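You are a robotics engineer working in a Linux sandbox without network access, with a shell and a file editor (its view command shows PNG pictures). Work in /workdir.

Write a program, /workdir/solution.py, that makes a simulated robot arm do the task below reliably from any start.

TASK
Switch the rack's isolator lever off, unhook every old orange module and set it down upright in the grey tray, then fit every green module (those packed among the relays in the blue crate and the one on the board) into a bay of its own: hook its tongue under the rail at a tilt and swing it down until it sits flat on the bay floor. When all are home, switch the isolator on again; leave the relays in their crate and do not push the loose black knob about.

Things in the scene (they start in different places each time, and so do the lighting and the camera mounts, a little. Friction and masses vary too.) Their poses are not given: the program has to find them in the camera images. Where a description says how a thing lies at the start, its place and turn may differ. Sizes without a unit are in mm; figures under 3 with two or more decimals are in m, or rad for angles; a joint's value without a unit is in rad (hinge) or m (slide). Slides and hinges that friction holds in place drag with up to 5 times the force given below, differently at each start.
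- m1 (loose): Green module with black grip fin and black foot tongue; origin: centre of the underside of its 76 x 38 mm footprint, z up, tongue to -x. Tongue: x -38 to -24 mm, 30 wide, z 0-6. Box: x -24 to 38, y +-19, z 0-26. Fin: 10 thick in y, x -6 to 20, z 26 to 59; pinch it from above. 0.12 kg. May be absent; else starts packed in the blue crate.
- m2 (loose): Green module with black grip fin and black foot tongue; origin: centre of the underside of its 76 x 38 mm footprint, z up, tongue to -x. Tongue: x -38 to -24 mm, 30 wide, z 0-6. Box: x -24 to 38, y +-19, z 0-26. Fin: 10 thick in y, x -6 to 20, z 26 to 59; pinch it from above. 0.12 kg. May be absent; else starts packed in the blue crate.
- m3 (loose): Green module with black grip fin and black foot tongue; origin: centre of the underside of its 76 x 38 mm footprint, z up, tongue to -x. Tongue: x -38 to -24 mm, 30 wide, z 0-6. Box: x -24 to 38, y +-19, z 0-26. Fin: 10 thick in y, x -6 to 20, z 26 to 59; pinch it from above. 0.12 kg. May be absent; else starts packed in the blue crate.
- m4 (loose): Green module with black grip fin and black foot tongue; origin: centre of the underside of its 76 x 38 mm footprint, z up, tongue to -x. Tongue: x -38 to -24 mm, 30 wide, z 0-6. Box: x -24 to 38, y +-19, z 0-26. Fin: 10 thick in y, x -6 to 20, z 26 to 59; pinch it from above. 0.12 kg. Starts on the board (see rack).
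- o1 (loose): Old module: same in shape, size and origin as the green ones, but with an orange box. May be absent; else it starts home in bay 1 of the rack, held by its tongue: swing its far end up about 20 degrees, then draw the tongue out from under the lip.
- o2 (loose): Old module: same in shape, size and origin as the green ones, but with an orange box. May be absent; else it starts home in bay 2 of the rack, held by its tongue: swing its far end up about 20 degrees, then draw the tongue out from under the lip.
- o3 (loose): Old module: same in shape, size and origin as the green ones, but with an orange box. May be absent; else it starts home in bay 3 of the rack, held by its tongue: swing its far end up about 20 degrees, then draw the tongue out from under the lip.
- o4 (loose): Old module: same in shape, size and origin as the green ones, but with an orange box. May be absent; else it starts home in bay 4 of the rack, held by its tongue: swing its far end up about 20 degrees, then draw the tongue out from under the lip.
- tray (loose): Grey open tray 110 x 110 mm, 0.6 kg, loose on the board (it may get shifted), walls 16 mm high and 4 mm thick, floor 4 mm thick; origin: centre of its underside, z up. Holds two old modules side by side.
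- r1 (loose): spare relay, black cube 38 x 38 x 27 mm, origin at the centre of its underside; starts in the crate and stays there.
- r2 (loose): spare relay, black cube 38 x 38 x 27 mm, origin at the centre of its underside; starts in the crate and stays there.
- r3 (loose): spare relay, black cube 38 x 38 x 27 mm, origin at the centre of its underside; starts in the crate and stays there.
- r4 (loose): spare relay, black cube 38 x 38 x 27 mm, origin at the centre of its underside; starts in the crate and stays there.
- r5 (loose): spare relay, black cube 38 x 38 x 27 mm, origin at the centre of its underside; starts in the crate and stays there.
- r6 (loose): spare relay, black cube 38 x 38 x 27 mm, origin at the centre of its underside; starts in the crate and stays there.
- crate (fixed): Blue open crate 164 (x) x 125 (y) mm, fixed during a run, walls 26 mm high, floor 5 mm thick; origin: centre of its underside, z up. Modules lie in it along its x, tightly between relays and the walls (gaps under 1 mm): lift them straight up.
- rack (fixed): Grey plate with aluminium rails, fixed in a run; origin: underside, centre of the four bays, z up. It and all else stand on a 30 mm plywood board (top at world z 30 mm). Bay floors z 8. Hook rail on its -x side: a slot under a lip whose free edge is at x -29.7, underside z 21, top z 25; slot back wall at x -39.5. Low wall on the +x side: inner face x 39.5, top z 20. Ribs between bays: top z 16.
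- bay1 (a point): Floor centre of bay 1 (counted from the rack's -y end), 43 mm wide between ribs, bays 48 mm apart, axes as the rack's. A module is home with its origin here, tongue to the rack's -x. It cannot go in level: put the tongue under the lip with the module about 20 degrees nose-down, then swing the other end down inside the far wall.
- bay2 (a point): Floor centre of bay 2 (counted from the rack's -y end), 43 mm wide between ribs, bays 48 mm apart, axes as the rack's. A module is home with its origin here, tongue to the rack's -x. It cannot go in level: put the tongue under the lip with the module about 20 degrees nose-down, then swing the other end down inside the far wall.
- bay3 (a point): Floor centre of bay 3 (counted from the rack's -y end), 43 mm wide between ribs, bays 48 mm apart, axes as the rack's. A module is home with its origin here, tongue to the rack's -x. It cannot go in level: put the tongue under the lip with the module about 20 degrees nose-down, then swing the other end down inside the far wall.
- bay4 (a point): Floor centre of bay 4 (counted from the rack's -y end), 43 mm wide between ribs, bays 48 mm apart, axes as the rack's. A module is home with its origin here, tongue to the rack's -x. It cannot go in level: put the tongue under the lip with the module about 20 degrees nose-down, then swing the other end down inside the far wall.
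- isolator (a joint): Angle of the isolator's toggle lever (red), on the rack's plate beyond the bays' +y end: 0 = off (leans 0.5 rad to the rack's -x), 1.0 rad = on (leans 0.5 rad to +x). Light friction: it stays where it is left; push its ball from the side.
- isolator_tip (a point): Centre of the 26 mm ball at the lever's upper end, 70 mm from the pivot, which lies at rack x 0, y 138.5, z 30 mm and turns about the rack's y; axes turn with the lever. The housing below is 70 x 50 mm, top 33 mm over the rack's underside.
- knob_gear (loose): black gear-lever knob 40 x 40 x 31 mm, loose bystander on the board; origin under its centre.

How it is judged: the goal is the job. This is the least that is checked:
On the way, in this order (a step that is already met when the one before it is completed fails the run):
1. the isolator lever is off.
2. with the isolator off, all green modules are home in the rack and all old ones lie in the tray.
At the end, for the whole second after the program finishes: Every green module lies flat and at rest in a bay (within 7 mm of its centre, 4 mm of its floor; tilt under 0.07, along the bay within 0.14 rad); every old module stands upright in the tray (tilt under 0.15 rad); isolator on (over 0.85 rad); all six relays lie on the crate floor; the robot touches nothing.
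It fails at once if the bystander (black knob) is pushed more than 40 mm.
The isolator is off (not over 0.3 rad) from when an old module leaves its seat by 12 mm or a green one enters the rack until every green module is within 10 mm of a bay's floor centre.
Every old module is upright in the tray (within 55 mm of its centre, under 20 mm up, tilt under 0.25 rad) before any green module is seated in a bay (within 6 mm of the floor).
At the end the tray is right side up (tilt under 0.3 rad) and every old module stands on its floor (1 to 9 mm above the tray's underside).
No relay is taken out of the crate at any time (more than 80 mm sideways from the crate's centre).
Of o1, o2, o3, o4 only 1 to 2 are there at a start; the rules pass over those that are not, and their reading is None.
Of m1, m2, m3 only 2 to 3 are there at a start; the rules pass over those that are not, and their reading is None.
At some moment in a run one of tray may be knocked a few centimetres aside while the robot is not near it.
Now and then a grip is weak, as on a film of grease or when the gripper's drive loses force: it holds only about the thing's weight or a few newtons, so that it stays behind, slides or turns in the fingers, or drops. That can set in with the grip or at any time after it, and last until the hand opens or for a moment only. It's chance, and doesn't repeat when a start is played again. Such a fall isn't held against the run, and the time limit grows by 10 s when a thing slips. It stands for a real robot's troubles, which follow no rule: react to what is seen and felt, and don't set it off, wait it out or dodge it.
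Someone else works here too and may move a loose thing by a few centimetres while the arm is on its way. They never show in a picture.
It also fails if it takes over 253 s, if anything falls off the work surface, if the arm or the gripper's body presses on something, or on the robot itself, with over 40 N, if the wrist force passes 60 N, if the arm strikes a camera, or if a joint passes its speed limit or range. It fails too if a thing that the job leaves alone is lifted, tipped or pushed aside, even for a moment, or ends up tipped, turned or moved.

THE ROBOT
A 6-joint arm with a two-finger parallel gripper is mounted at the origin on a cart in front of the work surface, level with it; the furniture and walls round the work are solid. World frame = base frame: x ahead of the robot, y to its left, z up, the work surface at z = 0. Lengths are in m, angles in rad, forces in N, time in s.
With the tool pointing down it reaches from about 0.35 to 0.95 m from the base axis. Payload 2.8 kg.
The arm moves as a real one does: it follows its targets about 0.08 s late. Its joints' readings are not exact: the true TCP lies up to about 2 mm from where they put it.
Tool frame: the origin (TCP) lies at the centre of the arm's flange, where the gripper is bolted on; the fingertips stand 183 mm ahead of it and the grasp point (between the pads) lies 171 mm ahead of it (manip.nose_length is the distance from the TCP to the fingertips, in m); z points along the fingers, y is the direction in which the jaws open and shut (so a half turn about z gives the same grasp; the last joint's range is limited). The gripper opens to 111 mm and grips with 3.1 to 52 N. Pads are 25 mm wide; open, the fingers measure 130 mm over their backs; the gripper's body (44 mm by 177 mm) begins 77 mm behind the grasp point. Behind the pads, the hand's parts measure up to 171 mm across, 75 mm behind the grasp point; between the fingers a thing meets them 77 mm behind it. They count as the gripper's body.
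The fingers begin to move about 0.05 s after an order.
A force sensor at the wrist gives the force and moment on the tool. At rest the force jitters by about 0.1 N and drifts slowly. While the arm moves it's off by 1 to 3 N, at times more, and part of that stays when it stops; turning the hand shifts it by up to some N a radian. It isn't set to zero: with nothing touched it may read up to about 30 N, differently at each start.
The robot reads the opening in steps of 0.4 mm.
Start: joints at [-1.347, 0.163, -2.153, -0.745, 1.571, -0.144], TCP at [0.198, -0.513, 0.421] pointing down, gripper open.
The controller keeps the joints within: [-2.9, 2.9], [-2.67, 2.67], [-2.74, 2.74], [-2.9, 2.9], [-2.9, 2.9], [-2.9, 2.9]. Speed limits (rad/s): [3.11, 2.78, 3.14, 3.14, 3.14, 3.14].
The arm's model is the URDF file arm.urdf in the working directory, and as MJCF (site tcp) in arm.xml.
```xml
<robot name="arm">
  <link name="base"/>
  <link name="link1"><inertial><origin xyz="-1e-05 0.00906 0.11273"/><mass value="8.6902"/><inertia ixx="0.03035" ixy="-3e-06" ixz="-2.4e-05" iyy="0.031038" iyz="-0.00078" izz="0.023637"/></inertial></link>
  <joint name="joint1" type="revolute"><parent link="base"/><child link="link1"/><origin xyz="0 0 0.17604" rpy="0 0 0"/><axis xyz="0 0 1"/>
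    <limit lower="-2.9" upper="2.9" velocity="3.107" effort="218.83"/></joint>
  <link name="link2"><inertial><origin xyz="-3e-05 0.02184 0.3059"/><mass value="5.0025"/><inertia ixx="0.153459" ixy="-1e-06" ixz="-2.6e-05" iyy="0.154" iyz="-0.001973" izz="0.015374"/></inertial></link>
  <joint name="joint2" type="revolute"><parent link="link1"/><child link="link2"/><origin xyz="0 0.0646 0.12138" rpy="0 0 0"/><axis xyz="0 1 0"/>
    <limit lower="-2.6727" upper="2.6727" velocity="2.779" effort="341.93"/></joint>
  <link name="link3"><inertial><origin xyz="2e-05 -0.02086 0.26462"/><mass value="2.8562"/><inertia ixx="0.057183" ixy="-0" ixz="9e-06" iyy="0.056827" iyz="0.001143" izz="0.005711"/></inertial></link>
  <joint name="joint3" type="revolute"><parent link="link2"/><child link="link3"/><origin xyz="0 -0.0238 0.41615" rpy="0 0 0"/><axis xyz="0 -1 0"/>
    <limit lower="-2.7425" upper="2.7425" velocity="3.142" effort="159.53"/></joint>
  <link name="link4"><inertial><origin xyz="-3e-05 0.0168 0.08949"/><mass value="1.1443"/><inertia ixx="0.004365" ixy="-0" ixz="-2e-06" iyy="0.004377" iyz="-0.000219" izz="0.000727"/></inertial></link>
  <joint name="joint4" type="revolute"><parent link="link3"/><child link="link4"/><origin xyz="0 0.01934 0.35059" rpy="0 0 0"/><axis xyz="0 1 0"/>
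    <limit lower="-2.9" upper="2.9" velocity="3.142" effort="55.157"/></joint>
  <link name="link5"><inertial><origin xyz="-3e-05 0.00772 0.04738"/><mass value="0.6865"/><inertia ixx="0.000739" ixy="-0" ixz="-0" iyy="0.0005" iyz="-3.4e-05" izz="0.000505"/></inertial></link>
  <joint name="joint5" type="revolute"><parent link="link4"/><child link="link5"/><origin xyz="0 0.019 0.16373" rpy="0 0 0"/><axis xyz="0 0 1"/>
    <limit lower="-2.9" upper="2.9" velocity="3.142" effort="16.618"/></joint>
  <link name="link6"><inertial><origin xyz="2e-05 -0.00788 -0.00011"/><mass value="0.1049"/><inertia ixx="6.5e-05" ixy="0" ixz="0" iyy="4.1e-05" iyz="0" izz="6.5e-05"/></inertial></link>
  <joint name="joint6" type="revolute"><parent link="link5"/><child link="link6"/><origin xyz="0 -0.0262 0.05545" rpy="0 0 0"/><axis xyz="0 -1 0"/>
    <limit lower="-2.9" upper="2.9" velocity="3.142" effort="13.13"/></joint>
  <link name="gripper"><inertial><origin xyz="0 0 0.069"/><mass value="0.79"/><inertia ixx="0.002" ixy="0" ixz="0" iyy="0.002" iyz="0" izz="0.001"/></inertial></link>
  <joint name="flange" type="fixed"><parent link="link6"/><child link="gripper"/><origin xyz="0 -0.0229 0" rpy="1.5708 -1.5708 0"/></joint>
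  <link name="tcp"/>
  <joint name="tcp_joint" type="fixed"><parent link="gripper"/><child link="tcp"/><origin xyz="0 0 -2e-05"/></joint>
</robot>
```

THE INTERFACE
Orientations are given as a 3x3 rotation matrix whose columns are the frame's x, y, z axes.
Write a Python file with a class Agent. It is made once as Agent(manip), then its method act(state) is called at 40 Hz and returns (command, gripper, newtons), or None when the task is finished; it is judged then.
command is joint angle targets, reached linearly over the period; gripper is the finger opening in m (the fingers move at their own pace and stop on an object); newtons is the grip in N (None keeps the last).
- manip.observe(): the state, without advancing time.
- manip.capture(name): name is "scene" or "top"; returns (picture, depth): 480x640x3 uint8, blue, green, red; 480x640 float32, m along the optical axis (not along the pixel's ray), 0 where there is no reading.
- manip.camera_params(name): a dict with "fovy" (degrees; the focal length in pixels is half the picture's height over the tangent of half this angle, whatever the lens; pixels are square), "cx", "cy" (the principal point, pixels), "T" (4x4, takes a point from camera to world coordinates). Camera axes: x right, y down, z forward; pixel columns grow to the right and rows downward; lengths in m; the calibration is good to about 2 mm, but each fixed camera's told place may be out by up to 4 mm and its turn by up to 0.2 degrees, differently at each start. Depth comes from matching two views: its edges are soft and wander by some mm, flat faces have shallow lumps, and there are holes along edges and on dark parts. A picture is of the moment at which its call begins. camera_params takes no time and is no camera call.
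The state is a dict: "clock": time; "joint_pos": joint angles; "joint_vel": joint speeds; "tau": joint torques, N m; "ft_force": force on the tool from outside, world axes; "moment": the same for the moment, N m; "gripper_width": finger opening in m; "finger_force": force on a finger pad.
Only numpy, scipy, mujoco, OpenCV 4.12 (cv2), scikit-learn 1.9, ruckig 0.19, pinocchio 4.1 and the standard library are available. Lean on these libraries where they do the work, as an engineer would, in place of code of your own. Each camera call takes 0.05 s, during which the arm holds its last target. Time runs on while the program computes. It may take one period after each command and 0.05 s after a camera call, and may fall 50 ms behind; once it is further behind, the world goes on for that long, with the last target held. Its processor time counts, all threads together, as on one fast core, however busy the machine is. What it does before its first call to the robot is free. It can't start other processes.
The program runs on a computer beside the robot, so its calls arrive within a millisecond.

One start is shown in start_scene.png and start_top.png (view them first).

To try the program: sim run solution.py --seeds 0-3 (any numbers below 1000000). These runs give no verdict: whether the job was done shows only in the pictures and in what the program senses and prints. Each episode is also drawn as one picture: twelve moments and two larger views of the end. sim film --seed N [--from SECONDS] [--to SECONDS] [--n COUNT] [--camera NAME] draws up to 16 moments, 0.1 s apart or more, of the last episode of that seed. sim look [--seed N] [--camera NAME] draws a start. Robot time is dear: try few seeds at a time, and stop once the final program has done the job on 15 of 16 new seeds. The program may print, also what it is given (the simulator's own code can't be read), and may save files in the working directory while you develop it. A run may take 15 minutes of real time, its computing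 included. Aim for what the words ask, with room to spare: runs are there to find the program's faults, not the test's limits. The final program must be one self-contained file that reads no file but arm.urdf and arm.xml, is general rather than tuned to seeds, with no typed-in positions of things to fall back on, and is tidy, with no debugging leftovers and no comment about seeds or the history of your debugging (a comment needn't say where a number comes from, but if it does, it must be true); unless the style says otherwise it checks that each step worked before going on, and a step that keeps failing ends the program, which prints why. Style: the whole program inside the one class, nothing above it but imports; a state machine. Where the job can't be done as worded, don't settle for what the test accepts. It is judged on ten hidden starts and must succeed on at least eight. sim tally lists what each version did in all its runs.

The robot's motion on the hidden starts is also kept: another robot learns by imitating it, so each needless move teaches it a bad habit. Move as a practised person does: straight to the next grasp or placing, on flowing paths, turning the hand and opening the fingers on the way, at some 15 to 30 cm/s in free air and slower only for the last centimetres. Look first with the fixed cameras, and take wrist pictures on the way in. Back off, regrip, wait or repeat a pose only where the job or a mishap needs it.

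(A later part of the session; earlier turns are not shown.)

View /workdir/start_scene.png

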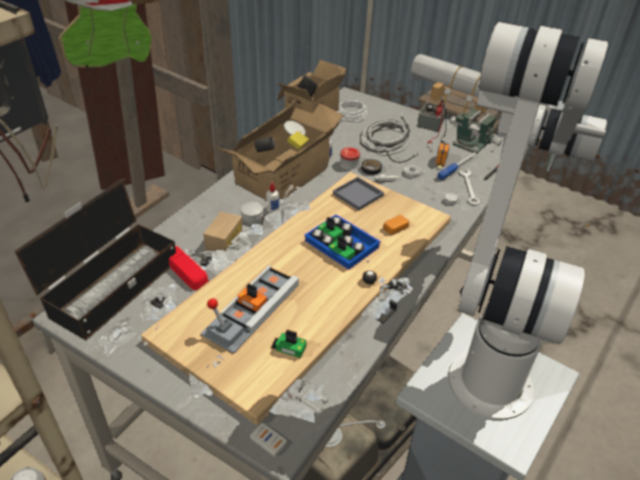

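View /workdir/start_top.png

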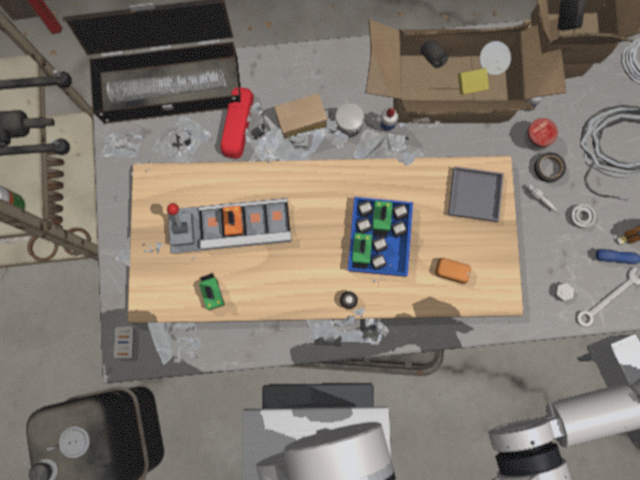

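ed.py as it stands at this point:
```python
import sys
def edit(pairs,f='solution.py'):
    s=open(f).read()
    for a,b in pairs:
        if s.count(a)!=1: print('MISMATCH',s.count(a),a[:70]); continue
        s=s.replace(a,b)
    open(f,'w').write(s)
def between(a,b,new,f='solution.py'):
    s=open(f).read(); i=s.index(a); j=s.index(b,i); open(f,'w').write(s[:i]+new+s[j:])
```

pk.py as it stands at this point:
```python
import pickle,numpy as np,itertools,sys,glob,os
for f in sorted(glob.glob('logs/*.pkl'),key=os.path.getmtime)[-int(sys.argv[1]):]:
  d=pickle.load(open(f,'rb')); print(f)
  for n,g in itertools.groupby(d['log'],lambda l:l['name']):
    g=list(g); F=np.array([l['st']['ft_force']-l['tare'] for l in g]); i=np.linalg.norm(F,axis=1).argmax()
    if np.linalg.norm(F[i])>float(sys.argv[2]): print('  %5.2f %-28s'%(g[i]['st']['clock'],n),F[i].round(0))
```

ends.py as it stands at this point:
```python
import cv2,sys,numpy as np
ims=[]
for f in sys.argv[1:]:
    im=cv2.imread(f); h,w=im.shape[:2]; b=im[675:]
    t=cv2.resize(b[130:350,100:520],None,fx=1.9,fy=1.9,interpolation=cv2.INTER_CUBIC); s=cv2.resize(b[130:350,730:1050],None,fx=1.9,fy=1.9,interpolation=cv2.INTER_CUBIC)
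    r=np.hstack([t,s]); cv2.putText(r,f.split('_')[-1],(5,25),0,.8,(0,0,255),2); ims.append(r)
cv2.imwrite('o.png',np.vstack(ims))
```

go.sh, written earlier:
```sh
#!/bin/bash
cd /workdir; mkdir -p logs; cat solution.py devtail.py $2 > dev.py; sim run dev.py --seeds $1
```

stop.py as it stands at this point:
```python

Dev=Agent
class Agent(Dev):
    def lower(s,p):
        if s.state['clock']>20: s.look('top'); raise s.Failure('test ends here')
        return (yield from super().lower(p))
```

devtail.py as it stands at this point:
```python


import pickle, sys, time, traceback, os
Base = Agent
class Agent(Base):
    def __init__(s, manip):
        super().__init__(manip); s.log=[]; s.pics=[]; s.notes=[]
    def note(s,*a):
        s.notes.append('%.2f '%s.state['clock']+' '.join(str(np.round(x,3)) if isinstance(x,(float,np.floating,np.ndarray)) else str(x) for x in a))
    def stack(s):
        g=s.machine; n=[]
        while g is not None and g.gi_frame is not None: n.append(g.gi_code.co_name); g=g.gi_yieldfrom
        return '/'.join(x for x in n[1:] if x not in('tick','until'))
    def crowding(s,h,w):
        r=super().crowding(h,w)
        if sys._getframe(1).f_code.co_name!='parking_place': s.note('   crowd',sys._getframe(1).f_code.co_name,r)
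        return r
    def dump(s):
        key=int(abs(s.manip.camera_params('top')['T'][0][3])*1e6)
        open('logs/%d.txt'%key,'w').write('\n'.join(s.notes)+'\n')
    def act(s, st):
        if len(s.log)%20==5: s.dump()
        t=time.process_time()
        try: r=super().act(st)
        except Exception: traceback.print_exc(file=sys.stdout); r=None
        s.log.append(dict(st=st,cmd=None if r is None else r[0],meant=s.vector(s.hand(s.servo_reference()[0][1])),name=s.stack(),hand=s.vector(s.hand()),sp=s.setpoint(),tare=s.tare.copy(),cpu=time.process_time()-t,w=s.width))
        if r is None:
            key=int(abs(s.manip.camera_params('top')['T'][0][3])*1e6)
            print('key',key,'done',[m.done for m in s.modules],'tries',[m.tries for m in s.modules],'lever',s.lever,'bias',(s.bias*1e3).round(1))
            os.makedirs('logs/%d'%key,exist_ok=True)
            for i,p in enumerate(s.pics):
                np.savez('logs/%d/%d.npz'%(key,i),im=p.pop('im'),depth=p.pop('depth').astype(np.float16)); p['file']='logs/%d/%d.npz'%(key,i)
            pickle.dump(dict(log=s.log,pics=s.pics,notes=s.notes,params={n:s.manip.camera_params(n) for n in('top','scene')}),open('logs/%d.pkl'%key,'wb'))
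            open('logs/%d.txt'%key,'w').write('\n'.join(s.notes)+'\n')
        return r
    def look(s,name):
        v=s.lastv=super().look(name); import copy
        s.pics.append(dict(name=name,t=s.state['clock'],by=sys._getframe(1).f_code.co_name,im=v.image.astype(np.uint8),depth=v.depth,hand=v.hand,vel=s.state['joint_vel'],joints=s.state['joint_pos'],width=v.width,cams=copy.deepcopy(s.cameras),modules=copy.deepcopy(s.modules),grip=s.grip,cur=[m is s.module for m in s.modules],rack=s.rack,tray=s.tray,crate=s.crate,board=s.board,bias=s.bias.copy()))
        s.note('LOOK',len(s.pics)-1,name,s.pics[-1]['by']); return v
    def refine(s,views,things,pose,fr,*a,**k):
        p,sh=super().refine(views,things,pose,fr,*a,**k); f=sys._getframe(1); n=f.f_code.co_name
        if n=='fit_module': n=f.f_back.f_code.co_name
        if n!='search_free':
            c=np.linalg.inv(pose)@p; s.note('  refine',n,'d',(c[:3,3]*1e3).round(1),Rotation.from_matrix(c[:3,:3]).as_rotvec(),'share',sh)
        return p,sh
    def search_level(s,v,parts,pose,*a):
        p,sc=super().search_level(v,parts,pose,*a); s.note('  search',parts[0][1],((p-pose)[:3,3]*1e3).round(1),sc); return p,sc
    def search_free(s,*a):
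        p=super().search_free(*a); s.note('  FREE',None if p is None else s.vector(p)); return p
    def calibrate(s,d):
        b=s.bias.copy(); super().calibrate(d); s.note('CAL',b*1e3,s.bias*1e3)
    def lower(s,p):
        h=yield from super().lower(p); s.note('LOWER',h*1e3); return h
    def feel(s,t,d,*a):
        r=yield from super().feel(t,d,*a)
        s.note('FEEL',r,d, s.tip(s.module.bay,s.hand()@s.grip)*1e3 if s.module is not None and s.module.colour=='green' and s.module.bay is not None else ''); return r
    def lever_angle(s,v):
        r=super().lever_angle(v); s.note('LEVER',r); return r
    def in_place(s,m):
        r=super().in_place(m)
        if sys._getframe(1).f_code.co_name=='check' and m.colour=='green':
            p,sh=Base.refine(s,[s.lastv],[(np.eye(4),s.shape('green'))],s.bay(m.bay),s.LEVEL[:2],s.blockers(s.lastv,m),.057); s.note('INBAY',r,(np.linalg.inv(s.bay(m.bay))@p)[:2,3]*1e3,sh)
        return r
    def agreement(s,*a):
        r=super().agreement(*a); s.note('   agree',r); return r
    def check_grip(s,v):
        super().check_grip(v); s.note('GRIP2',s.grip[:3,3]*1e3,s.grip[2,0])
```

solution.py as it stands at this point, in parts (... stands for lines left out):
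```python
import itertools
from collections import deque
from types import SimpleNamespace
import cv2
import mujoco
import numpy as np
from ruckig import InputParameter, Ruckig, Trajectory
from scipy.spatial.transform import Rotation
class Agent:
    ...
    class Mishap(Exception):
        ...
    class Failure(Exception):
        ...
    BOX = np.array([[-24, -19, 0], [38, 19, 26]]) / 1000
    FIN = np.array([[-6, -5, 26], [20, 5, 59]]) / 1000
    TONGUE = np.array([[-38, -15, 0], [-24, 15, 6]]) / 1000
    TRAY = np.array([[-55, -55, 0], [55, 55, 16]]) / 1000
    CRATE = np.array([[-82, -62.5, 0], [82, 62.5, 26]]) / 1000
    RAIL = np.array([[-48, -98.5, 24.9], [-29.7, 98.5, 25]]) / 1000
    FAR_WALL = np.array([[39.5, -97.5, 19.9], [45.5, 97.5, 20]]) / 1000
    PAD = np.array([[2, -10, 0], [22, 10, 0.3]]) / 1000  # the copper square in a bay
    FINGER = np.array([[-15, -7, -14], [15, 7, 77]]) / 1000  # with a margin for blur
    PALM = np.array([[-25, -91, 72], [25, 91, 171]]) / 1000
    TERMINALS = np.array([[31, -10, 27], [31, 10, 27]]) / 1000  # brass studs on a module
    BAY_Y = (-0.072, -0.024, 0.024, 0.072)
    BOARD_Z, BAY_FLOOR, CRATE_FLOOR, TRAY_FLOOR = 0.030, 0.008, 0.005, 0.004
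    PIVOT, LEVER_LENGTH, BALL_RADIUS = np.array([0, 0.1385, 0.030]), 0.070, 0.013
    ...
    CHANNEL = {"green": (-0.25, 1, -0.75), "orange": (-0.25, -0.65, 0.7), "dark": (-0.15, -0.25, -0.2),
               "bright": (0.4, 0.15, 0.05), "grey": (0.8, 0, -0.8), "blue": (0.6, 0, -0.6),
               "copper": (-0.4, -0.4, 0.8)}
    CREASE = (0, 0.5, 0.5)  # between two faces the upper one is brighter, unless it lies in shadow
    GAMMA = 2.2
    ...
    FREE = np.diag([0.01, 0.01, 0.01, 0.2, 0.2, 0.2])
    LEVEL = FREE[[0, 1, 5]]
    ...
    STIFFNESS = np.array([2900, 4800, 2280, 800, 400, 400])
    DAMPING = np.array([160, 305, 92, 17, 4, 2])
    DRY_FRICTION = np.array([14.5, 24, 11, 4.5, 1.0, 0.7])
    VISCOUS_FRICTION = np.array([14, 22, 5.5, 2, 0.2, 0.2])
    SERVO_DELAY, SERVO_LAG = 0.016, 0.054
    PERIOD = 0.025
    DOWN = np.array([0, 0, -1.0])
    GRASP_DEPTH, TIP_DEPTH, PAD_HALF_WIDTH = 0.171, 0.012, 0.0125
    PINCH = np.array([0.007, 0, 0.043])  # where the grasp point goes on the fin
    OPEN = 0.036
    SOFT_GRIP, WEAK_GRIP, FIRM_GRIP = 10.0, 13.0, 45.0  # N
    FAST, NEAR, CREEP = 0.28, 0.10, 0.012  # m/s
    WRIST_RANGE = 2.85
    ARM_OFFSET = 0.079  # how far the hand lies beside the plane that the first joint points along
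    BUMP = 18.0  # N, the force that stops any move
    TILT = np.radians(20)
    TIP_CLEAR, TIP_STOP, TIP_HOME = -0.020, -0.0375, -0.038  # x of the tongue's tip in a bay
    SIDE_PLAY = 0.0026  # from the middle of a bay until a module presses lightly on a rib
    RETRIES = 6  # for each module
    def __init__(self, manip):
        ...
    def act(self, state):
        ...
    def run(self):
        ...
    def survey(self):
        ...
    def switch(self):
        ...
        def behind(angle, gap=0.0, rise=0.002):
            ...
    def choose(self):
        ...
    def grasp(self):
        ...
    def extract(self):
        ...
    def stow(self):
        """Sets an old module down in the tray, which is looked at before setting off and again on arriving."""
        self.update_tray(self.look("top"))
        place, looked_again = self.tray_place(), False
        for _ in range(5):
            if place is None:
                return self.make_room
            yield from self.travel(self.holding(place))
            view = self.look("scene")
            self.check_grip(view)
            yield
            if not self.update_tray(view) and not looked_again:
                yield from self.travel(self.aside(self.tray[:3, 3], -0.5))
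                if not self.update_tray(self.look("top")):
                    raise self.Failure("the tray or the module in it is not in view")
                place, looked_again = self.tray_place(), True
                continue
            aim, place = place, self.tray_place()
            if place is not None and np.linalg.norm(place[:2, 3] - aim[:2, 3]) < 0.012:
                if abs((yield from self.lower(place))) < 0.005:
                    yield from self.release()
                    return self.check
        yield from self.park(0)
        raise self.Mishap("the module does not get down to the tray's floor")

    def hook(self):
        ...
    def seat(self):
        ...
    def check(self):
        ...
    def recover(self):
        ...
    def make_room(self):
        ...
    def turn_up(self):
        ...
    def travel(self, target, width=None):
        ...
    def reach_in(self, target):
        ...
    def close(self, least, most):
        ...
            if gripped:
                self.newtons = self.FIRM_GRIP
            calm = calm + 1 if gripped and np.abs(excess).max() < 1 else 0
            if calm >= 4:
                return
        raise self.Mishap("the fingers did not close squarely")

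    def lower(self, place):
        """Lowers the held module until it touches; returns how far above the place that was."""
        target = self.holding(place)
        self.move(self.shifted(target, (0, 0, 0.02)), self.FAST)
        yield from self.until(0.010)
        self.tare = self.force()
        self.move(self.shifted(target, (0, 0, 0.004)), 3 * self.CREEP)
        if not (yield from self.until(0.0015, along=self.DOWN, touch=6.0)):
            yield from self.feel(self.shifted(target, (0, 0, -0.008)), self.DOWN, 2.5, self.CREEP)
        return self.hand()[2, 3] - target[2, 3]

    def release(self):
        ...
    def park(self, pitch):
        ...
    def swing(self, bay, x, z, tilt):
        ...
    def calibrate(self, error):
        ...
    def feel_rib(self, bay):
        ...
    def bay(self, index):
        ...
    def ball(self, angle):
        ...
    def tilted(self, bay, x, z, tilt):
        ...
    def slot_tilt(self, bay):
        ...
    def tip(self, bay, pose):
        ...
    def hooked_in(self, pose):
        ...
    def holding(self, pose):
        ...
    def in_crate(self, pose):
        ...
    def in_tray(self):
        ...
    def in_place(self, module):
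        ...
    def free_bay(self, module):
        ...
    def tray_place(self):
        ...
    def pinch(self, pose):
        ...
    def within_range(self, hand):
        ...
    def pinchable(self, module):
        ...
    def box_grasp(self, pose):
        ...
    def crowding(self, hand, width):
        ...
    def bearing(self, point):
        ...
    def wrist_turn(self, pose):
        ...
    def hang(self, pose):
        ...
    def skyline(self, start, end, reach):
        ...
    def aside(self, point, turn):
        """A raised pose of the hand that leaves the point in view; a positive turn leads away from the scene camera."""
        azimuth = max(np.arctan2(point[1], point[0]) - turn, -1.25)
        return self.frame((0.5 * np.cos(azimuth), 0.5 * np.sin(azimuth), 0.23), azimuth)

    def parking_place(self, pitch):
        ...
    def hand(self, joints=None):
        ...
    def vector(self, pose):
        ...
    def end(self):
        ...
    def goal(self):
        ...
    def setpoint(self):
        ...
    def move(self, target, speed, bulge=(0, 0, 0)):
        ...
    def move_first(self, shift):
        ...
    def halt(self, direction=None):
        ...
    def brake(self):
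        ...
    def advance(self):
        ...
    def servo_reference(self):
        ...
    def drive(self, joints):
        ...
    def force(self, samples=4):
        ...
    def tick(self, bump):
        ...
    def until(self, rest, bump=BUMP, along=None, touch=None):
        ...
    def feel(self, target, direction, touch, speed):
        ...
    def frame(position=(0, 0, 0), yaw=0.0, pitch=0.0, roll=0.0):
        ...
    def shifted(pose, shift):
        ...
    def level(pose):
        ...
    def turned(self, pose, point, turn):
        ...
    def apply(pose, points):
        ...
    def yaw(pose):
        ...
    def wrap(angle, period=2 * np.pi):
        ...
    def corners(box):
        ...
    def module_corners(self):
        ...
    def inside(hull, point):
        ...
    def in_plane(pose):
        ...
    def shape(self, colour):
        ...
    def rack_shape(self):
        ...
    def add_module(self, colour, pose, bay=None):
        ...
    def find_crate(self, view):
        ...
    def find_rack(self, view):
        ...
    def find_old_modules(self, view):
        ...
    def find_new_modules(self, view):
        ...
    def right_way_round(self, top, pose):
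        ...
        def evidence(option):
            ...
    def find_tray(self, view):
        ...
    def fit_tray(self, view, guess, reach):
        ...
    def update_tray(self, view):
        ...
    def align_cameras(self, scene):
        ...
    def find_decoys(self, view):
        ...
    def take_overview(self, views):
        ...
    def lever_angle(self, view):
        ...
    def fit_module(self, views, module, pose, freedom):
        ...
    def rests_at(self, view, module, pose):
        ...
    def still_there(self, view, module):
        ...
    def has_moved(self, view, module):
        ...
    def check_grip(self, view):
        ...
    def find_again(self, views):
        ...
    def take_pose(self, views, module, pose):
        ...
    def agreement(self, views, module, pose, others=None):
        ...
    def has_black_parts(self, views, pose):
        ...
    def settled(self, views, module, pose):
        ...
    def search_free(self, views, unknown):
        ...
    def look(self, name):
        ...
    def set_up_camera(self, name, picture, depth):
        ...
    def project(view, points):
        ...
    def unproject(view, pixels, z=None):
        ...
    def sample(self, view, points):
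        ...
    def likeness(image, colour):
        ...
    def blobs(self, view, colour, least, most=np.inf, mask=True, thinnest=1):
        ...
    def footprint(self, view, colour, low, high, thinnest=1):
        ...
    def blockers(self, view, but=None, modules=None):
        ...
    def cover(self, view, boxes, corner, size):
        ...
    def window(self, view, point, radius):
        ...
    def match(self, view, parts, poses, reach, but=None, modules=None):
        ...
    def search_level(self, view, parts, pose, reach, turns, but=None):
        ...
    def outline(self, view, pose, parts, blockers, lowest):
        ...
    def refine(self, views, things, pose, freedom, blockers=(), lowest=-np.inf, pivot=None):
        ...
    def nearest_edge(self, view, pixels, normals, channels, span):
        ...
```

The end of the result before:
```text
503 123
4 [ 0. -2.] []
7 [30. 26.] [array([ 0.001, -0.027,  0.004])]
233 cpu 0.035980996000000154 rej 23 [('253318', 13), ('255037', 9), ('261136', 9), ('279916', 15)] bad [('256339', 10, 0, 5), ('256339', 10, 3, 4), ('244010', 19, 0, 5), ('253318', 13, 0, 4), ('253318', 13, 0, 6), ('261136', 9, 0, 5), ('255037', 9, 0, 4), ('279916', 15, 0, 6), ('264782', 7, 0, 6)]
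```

```bash
cd /workdir && cat > e.py <<'E'
from ed import *
edit([
("a positive turn leads away from the scene camera.","a positive turn leads from the scene camera."),
('"""A raised pose of the hand that leaves the point in view; a positive turn leads from the scene camera."""','"""A raised pose of the hand that leaves the point in view, turned clockwise from it about the base."""'),
("        self.move(self.shifted(target, (0, 0, 0.02)), self.FAST)\n","        self.move(self.shifted(target, (0, 0, slow_from)), self.FAST)\n"),
("def lower(self, place):","def lower(self, place, slow_from=0.02):"),
("if abs((yield from self.lower(place))) < 0.005:","if abs((yield from self.lower(place, 0.03 if self.in_tray() else 0.02))) < 0.005:"),
])
E
python e.py; awk 'length>120{print FNR" "length}' solution.py; sed -i 's/def lower(s,p):/def lower(s,p,*a):/; s/super().lower(p); s.note/super().lower(p,*a); s.note/' devtail.py; cat > blind.py <<'E'

Dev=Agent
class Agent(Dev):
    n=0
    def update_tray(s,v):
        if sys._getframe(1).f_code.co_name=='stow' and s.in_tray() and s.n<2:
            s.n+=1; print('pretend unseen',round(s.state['clock'],1)); return False
        r=super().update_tray(v); print('tray',sys._getframe(1).f_code.co_name,round(s.state['clock'],1),r,s.tray[:2,3].round(3)); return r
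    def hook(s):
        raise s.Failure('test ends here'); yield
E
./go.sh 801 blind.py; ./go.sh 801; python pk.py 1 14
```

```text
503 123
seed 801: ran (32.68 s, 0.26 s of it while the program computed)
  peaks (forces smoothed over 0.04 s; joint_speed as a share of its limit): {'wrist_N': 11.68, 'joint_speed': 0.26}; upsets: ['tray knocked at 20.3 s']
  printed:
    tray stow 11.3 True [ 0.463 -0.357]
    tray stow 13.9 True [ 0.464 -0.358]
    tray check 16.0 True [ 0.463 -0.359]
    pretend unseen 21.4
    pretend unseen 24.3
    tray stow 25.5 True [ 0.494 -0.331]
    tray stow 26.8 True [ 0.494 -0.334]
    tray check 29.0 True [ 0.494 -0.334]
    Stopped: test ends here.
    key 264782 done [np.True_, np.True_, False, False, False, False] tries [0, 0, 0, 0, 0, 0] lever 0 bias [-2.9 -3.4  0. ]
seed 801 drawn, picture: /workdir/pics/film_212_801.png
1 run
seed 801: ran (67.26 s, 0.36 s of it while the program computed)
  peaks (forces smoothed over 0.04 s; joint_speed as a share of its limit): {'wrist_N': 21.82, 'joint_speed': 0.65}; upsets: ['tray knocked at 20.3 s']
  printed:
    key 264782 done [np.True_, np.True_, True, True, True, True] tries [0, 0, 0, 0, 0, 0] lever 1 bias [-2.3 -3.4  0. ]
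seed 801 drawn, picture: /workdir/pics/film_213_801.png
1 run
logs/264782.pkl
  63.70 switch                       [-19.  -2.  17.]
  65.03 switch                       [-22.  -2.  18.]
```

```bash
cd /workdir && sed -n 501,504p solution.py; python - <<'E'
from ed import *
s=open('solution.py').read().split('\n'); print(s[502])
E
```

```text
        """The old modules that are on or in the tray, however they lie."""
        return [module for module in self.modules
                if self.tray is not None and module.colour == "orange" and (module is not self.module or self.grip is None)
                and np.abs(self.apply(np.linalg.inv(self.tray), module.pose[:3, 3])[:2]).max() < 0.07]
                if self.tray is not None and module.colour == "orange" and (module is not self.module or self.grip is None)
```

```bash
cd /workdir && python - <<'E'
from ed import *
edit([("""        return [module for module in self.modules
                if self.tray is not None and module.colour""","""        if self.tray is None:
            return []
        return [module for module in self.modules
                if module.colour""")])
E
awk 'length>120{print FNR" "length}' solution.py; python t6.py 0 | grep -E 'FAIL|repeat|tray'; md5sum solution.py; sim run solution.py --seeds 900-903 && python ends.py $(ls -t pics/film_*_90[0-3].png | head -4 | sort -t_ -k3)
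```

View /workdir/o.png

```text
repeat                     [(0.07, 87), (0.1, 43), (0.11, 55)] med 0.23 [(0.65, 27), (0.7, 91), (1.22, 5)]
tray <module>              [(0.56, 70), (0.56, 70), (0.56, 105)] med 0.8 [(0.87, 36), (0.87, 95), (0.87, 95)]
tray err                   [(0.03, 97), (0.06, 91), (0.15, 36)] med 1.29 [(3.76, 16), (3.89, 65), (3.93, 65)]
tray find_tray             [(0.0, 6), (0.0, 6), (0.0, 11)] med 0.9 [(0.94, 68), (0.94, 82), (0.95, 36)]
tray find_tray rack        [(0.0, 0), (0.0, 0), (0.0, 2)] med 0.0 [(0.0, 114), (0.0, 115), (0.0, 115)]
15aa9de02e48f9bf706fa387a154c34b  solution.py
seed 900: ran (45.68 s, 0.2 s of it while the program computed)
  peaks (forces smoothed over 0.04 s; joint_speed as a share of its limit): {'wrist_N': 21.98, 'joint_speed': 0.72}
seed 901: ran (59.23 s, 0.25 s of it while the program computed)
  peaks (forces smoothed over 0.04 s; joint_speed as a share of its limit): {'wrist_N': 22.94, 'joint_speed': 0.59}; upsets: ['tray knocked at 25.7 s']
  printed:
    28.4 s, hook: the grip went weak on lifting.
    35.6 s, seat: the tongue did not meet the back of the slot where it should.
seed 902: ran (66.12 s, 0.24 s of it while the program computed)
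  peaks (forces smoothed over 0.04 s; joint_speed as a share of its limit): {'wrist_N': 13.55, 'joint_speed': 0.62}; upsets: ['m4 was moved 22 mm at 2.5 s']
seed 903: ran (73.37 s, 0.19 s of it while the program computed)
  peaks (forces smoothed over 0.04 s; joint_speed as a share of its limit): {'wrist_N': 17.47, 'joint_speed': 0.71}; upsets: ['tray knocked at 32.0 s']
  printed:
    22.2 s, stow: the module does not get down to the tray's floor.
seed 900 drawn, picture: /workdir/pics/film_217_900.png
seed 901 drawn, picture: /workdir/pics/film_217_901.png
seed 902 drawn, picture: /workdir/pics/film_217_902.png
seed 903 drawn, picture: /workdir/pics/film_217_903.png
4 run
```

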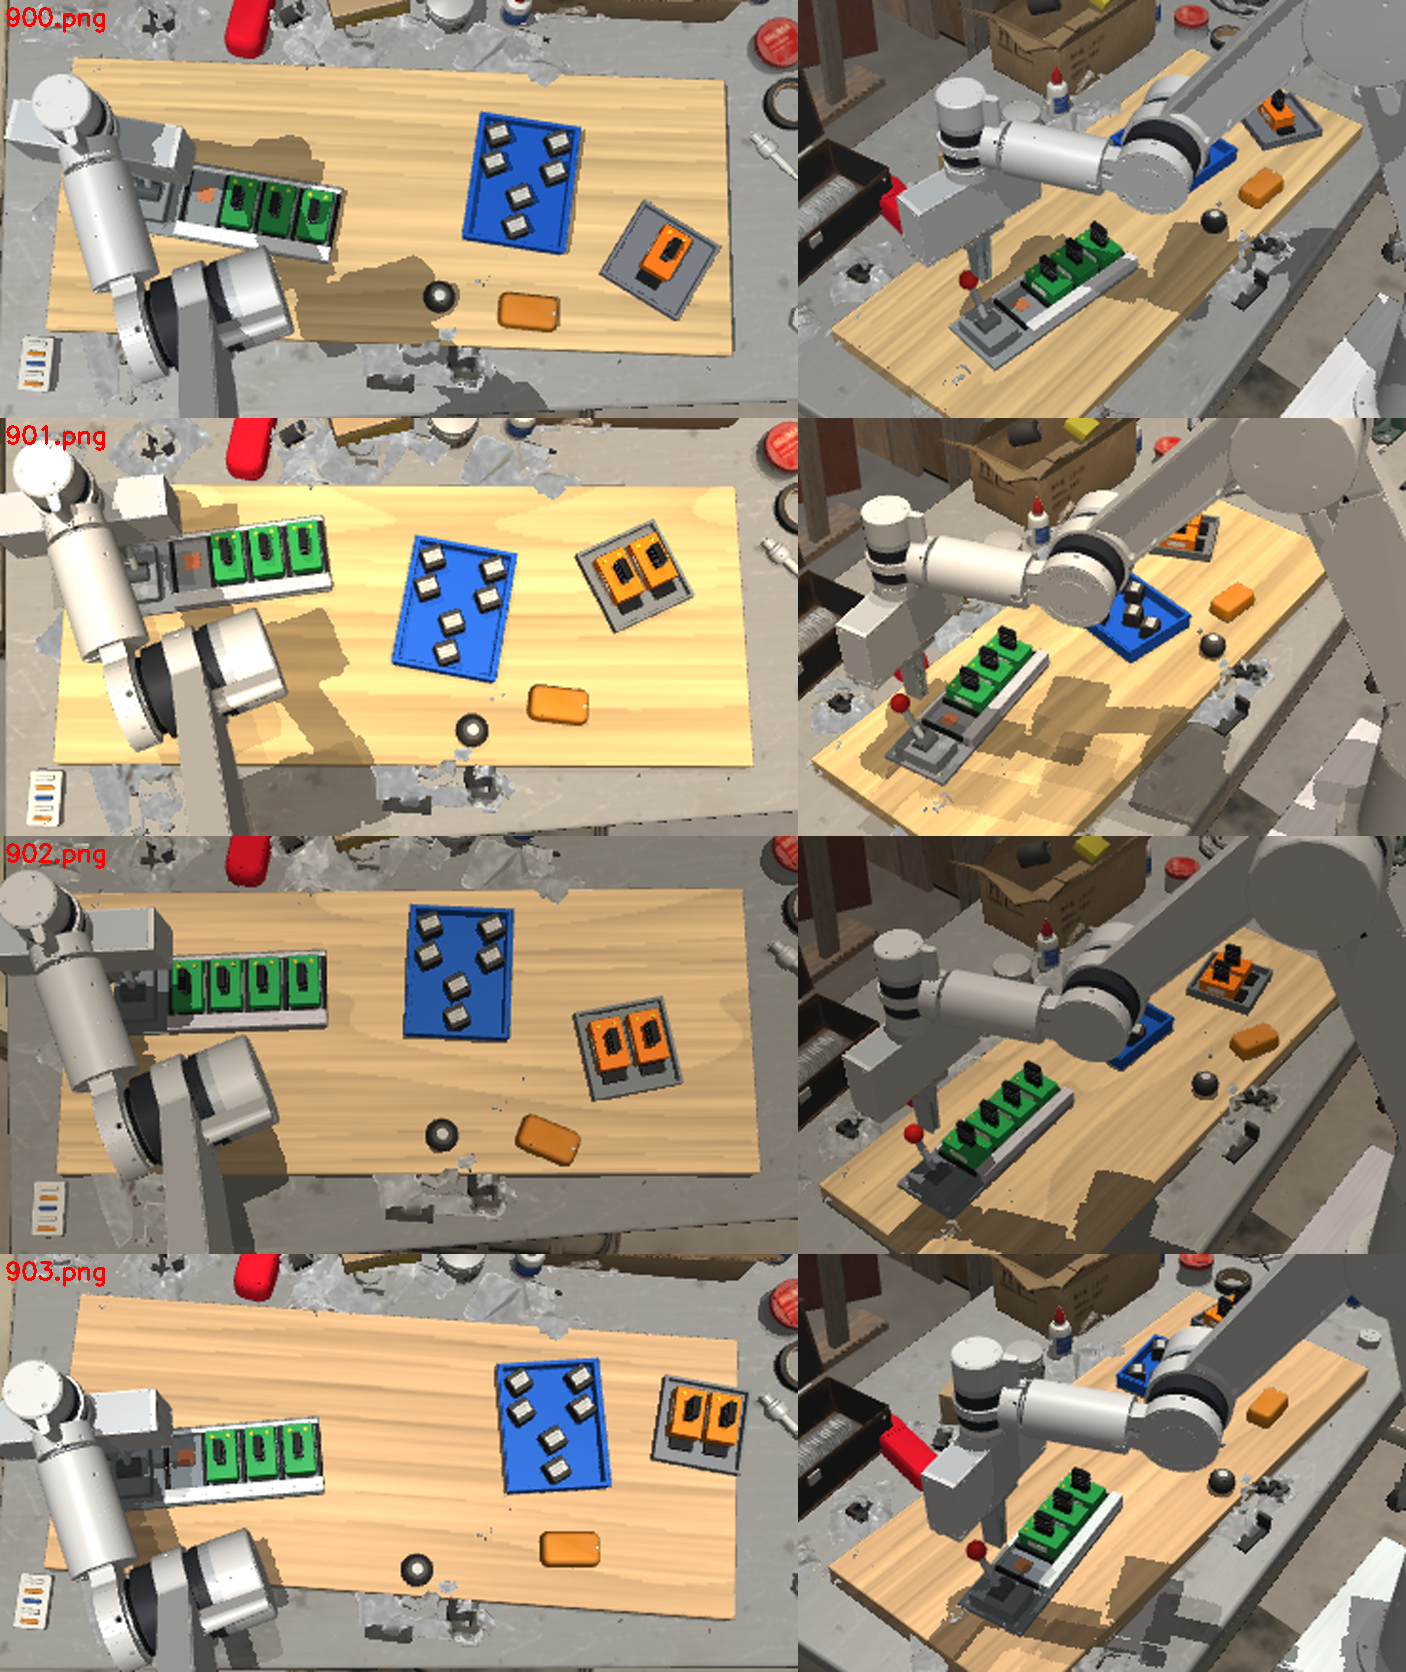

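```bash
cd /workdir && sim film --seed 903 --from 12 --to 23 --n 16; cat > stop2.py <<'E'

Dev=Agent
class Agent(Dev):
    def check(s):
        raise s.Failure('test ends here'); yield
E
./go.sh 903 stop2.py; f=$(ls -t logs/*.txt | head -1); awk '$1>9 && $1<23' $f | cut -c1-125
```

```text
picture: /workdir/pics/part_10_903.png
seed 903: ran (16.42 s, 0.17 s of it while the program computed)
  peaks (forces smoothed over 0.04 s; joint_speed as a share of its limit): {'wrist_N': 6.34, 'joint_speed': 0.28}
  printed:
    Stopped: test ends here.
    key 249366 done [False, False, False, False, False] tries [0, 0, 0, 0, 0] lever 0 bias [0.7 0.6 0. ]
seed 903 drawn, picture: /workdir/pics/film_218_903.png
1 run
9.12 FEEL True [ 0.159 -0.987 -0.   ] 
9.12 CAL [ 0.82  -0.412  0.   ] [0.661 0.575 0.   ]
10.70 LOOK 4 top stow
10.70   search grey [ 2.3  0.  -0. ] 0.903
10.70   refine fit_tray d [-2.2 -0.3  0. ] [0.    0.    0.002] share 1.0
13.38 LOOK 5 scene stow
13.38   refine check_grip d [-2.   0.   0.2] [0.    0.027 0.   ] share 0.821
13.38   refine check_grip d [-0.9 -0.   0. ] [-0.  0.  0.] share 0.805
13.38 GRIP2 [ -7.809  -0.    -43.011] -0.0
13.45   search grey [-0. -0.  0.] 0.605
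13.45   refine fit_tray d [ 0.5 -1.   0. ] [0.    0.    0.162] share 0.755
14.97 FEEL True [ 0.  0. -1.] 
14.97 LOWER 0.031
```

View /workdir/pics/part_10_903.png

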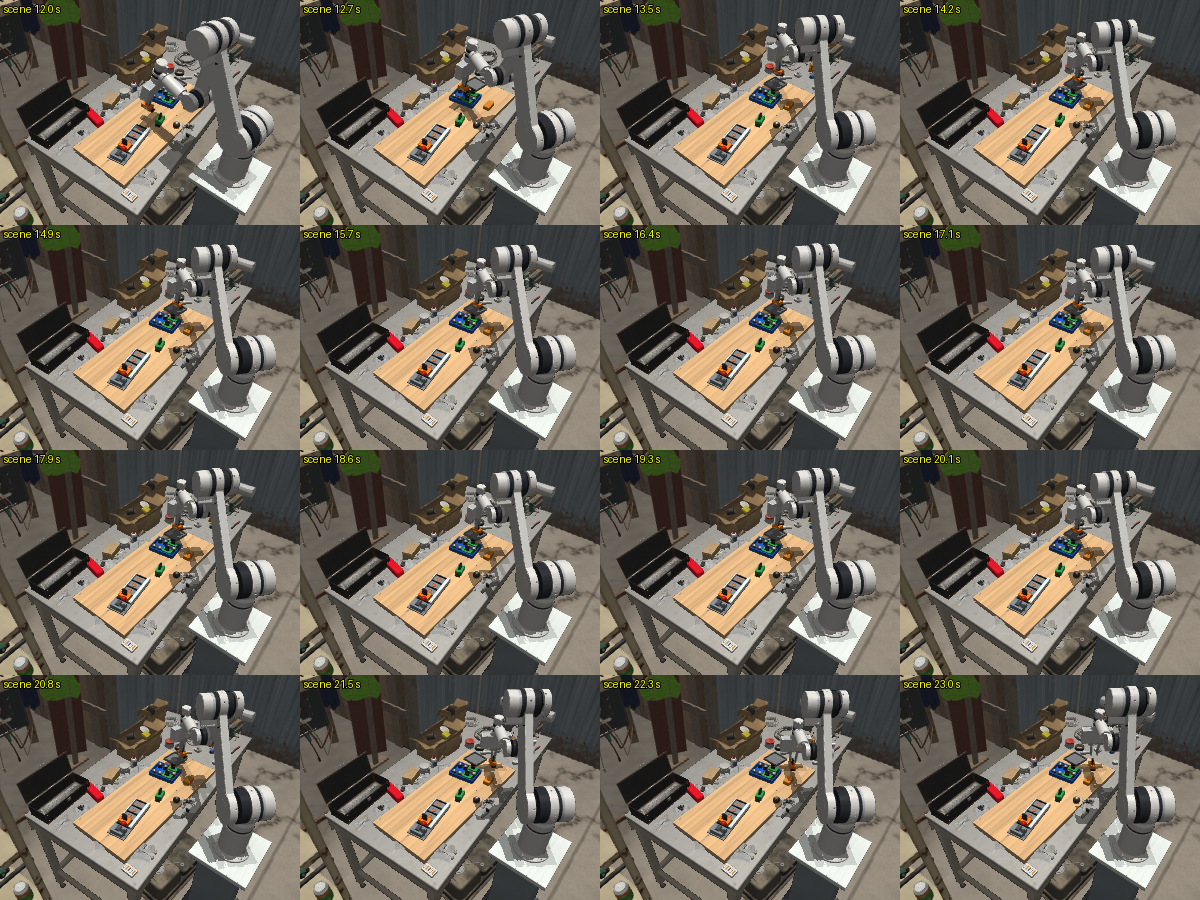

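```bash
cd /workdir && python - <<'E'
from ed import *
edit([("        place, looked_again = self.tray_place(), False\n","        place, looked_again, landed_on_wall = self.tray_place(), False, False\n"),
("""                if abs((yield from self.lower(place, 0.03 if self.in_tray() else 0.02))) < 0.005:
                    yield from self.release()
                    return self.check
""","""                height = yield from self.lower(place, 0.03 if self.in_tray() else 0.02)
                if height < 0.009:  # the walls stand 12 mm over the floor
                    yield from self.release()
                    return self.check
                if landed_on_wall:
                    break
                landed_on_wall = True
""")])
E
md5sum solution.py; sim run solution.py --seeds 1000-1003 && python ends.py $(ls -t pics/film_*_100[0-3].png | head -4 | sort -t_ -k3)
```

View /workdir/o.png

```text
f23c078c0a05b7ab82a773ba730ef68b  solution.py
seed 1000: ran (64.1 s, 1.5 s of it while the program computed)
  peaks (forces smoothed over 0.04 s; joint_speed as a share of its limit): {'wrist_N': 19.17, 'joint_speed': 0.6}; upsets: ['m4 was moved 30 mm at 2.1 s', 'tray knocked at 47.7 s']
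  printed:
    33.6 s, seat: the tongue did not meet the back of the slot where it should.
    49.6 s, hook: the grip went weak on lifting.
seed 1001: ran (54.58 s, 0.17 s of it while the program computed)
  peaks (forces smoothed over 0.04 s; joint_speed as a share of its limit): {'wrist_N': 23.82, 'joint_speed': 0.72}; upsets: ['m4 was moved 31 mm at 10.3 s', 'tray knocked at 36.7 s']
seed 1002: ran (54.11 s, 0.18 s of it while the program computed)
  peaks (forces smoothed over 0.04 s; joint_speed as a share of its limit): {'wrist_N': 19.76, 'joint_speed': 0.66}; upsets: ['tray knocked at 43.2 s']
seed 1003: ran (68.73 s, 0.28 s of it while the program computed)
  peaks (forces smoothed over 0.04 s; joint_speed as a share of its limit): {'wrist_N': 20.56, 'joint_speed': 0.65}; upsets: ['m4 was moved 34 mm at 1.9 s', 'tray knocked at 30.1 s']
  printed:
    60.4 s, check: the module does not rest where it belongs.
seed 1000 drawn, picture: /workdir/pics/film_222_1000.png
seed 1001 drawn, picture: /workdir/pics/film_222_1001.png
seed 1002 drawn, picture: /workdir/pics/film_222_1002.png
seed 1003 drawn, picture: /workdir/pics/film_222_1003.png
4 run
```

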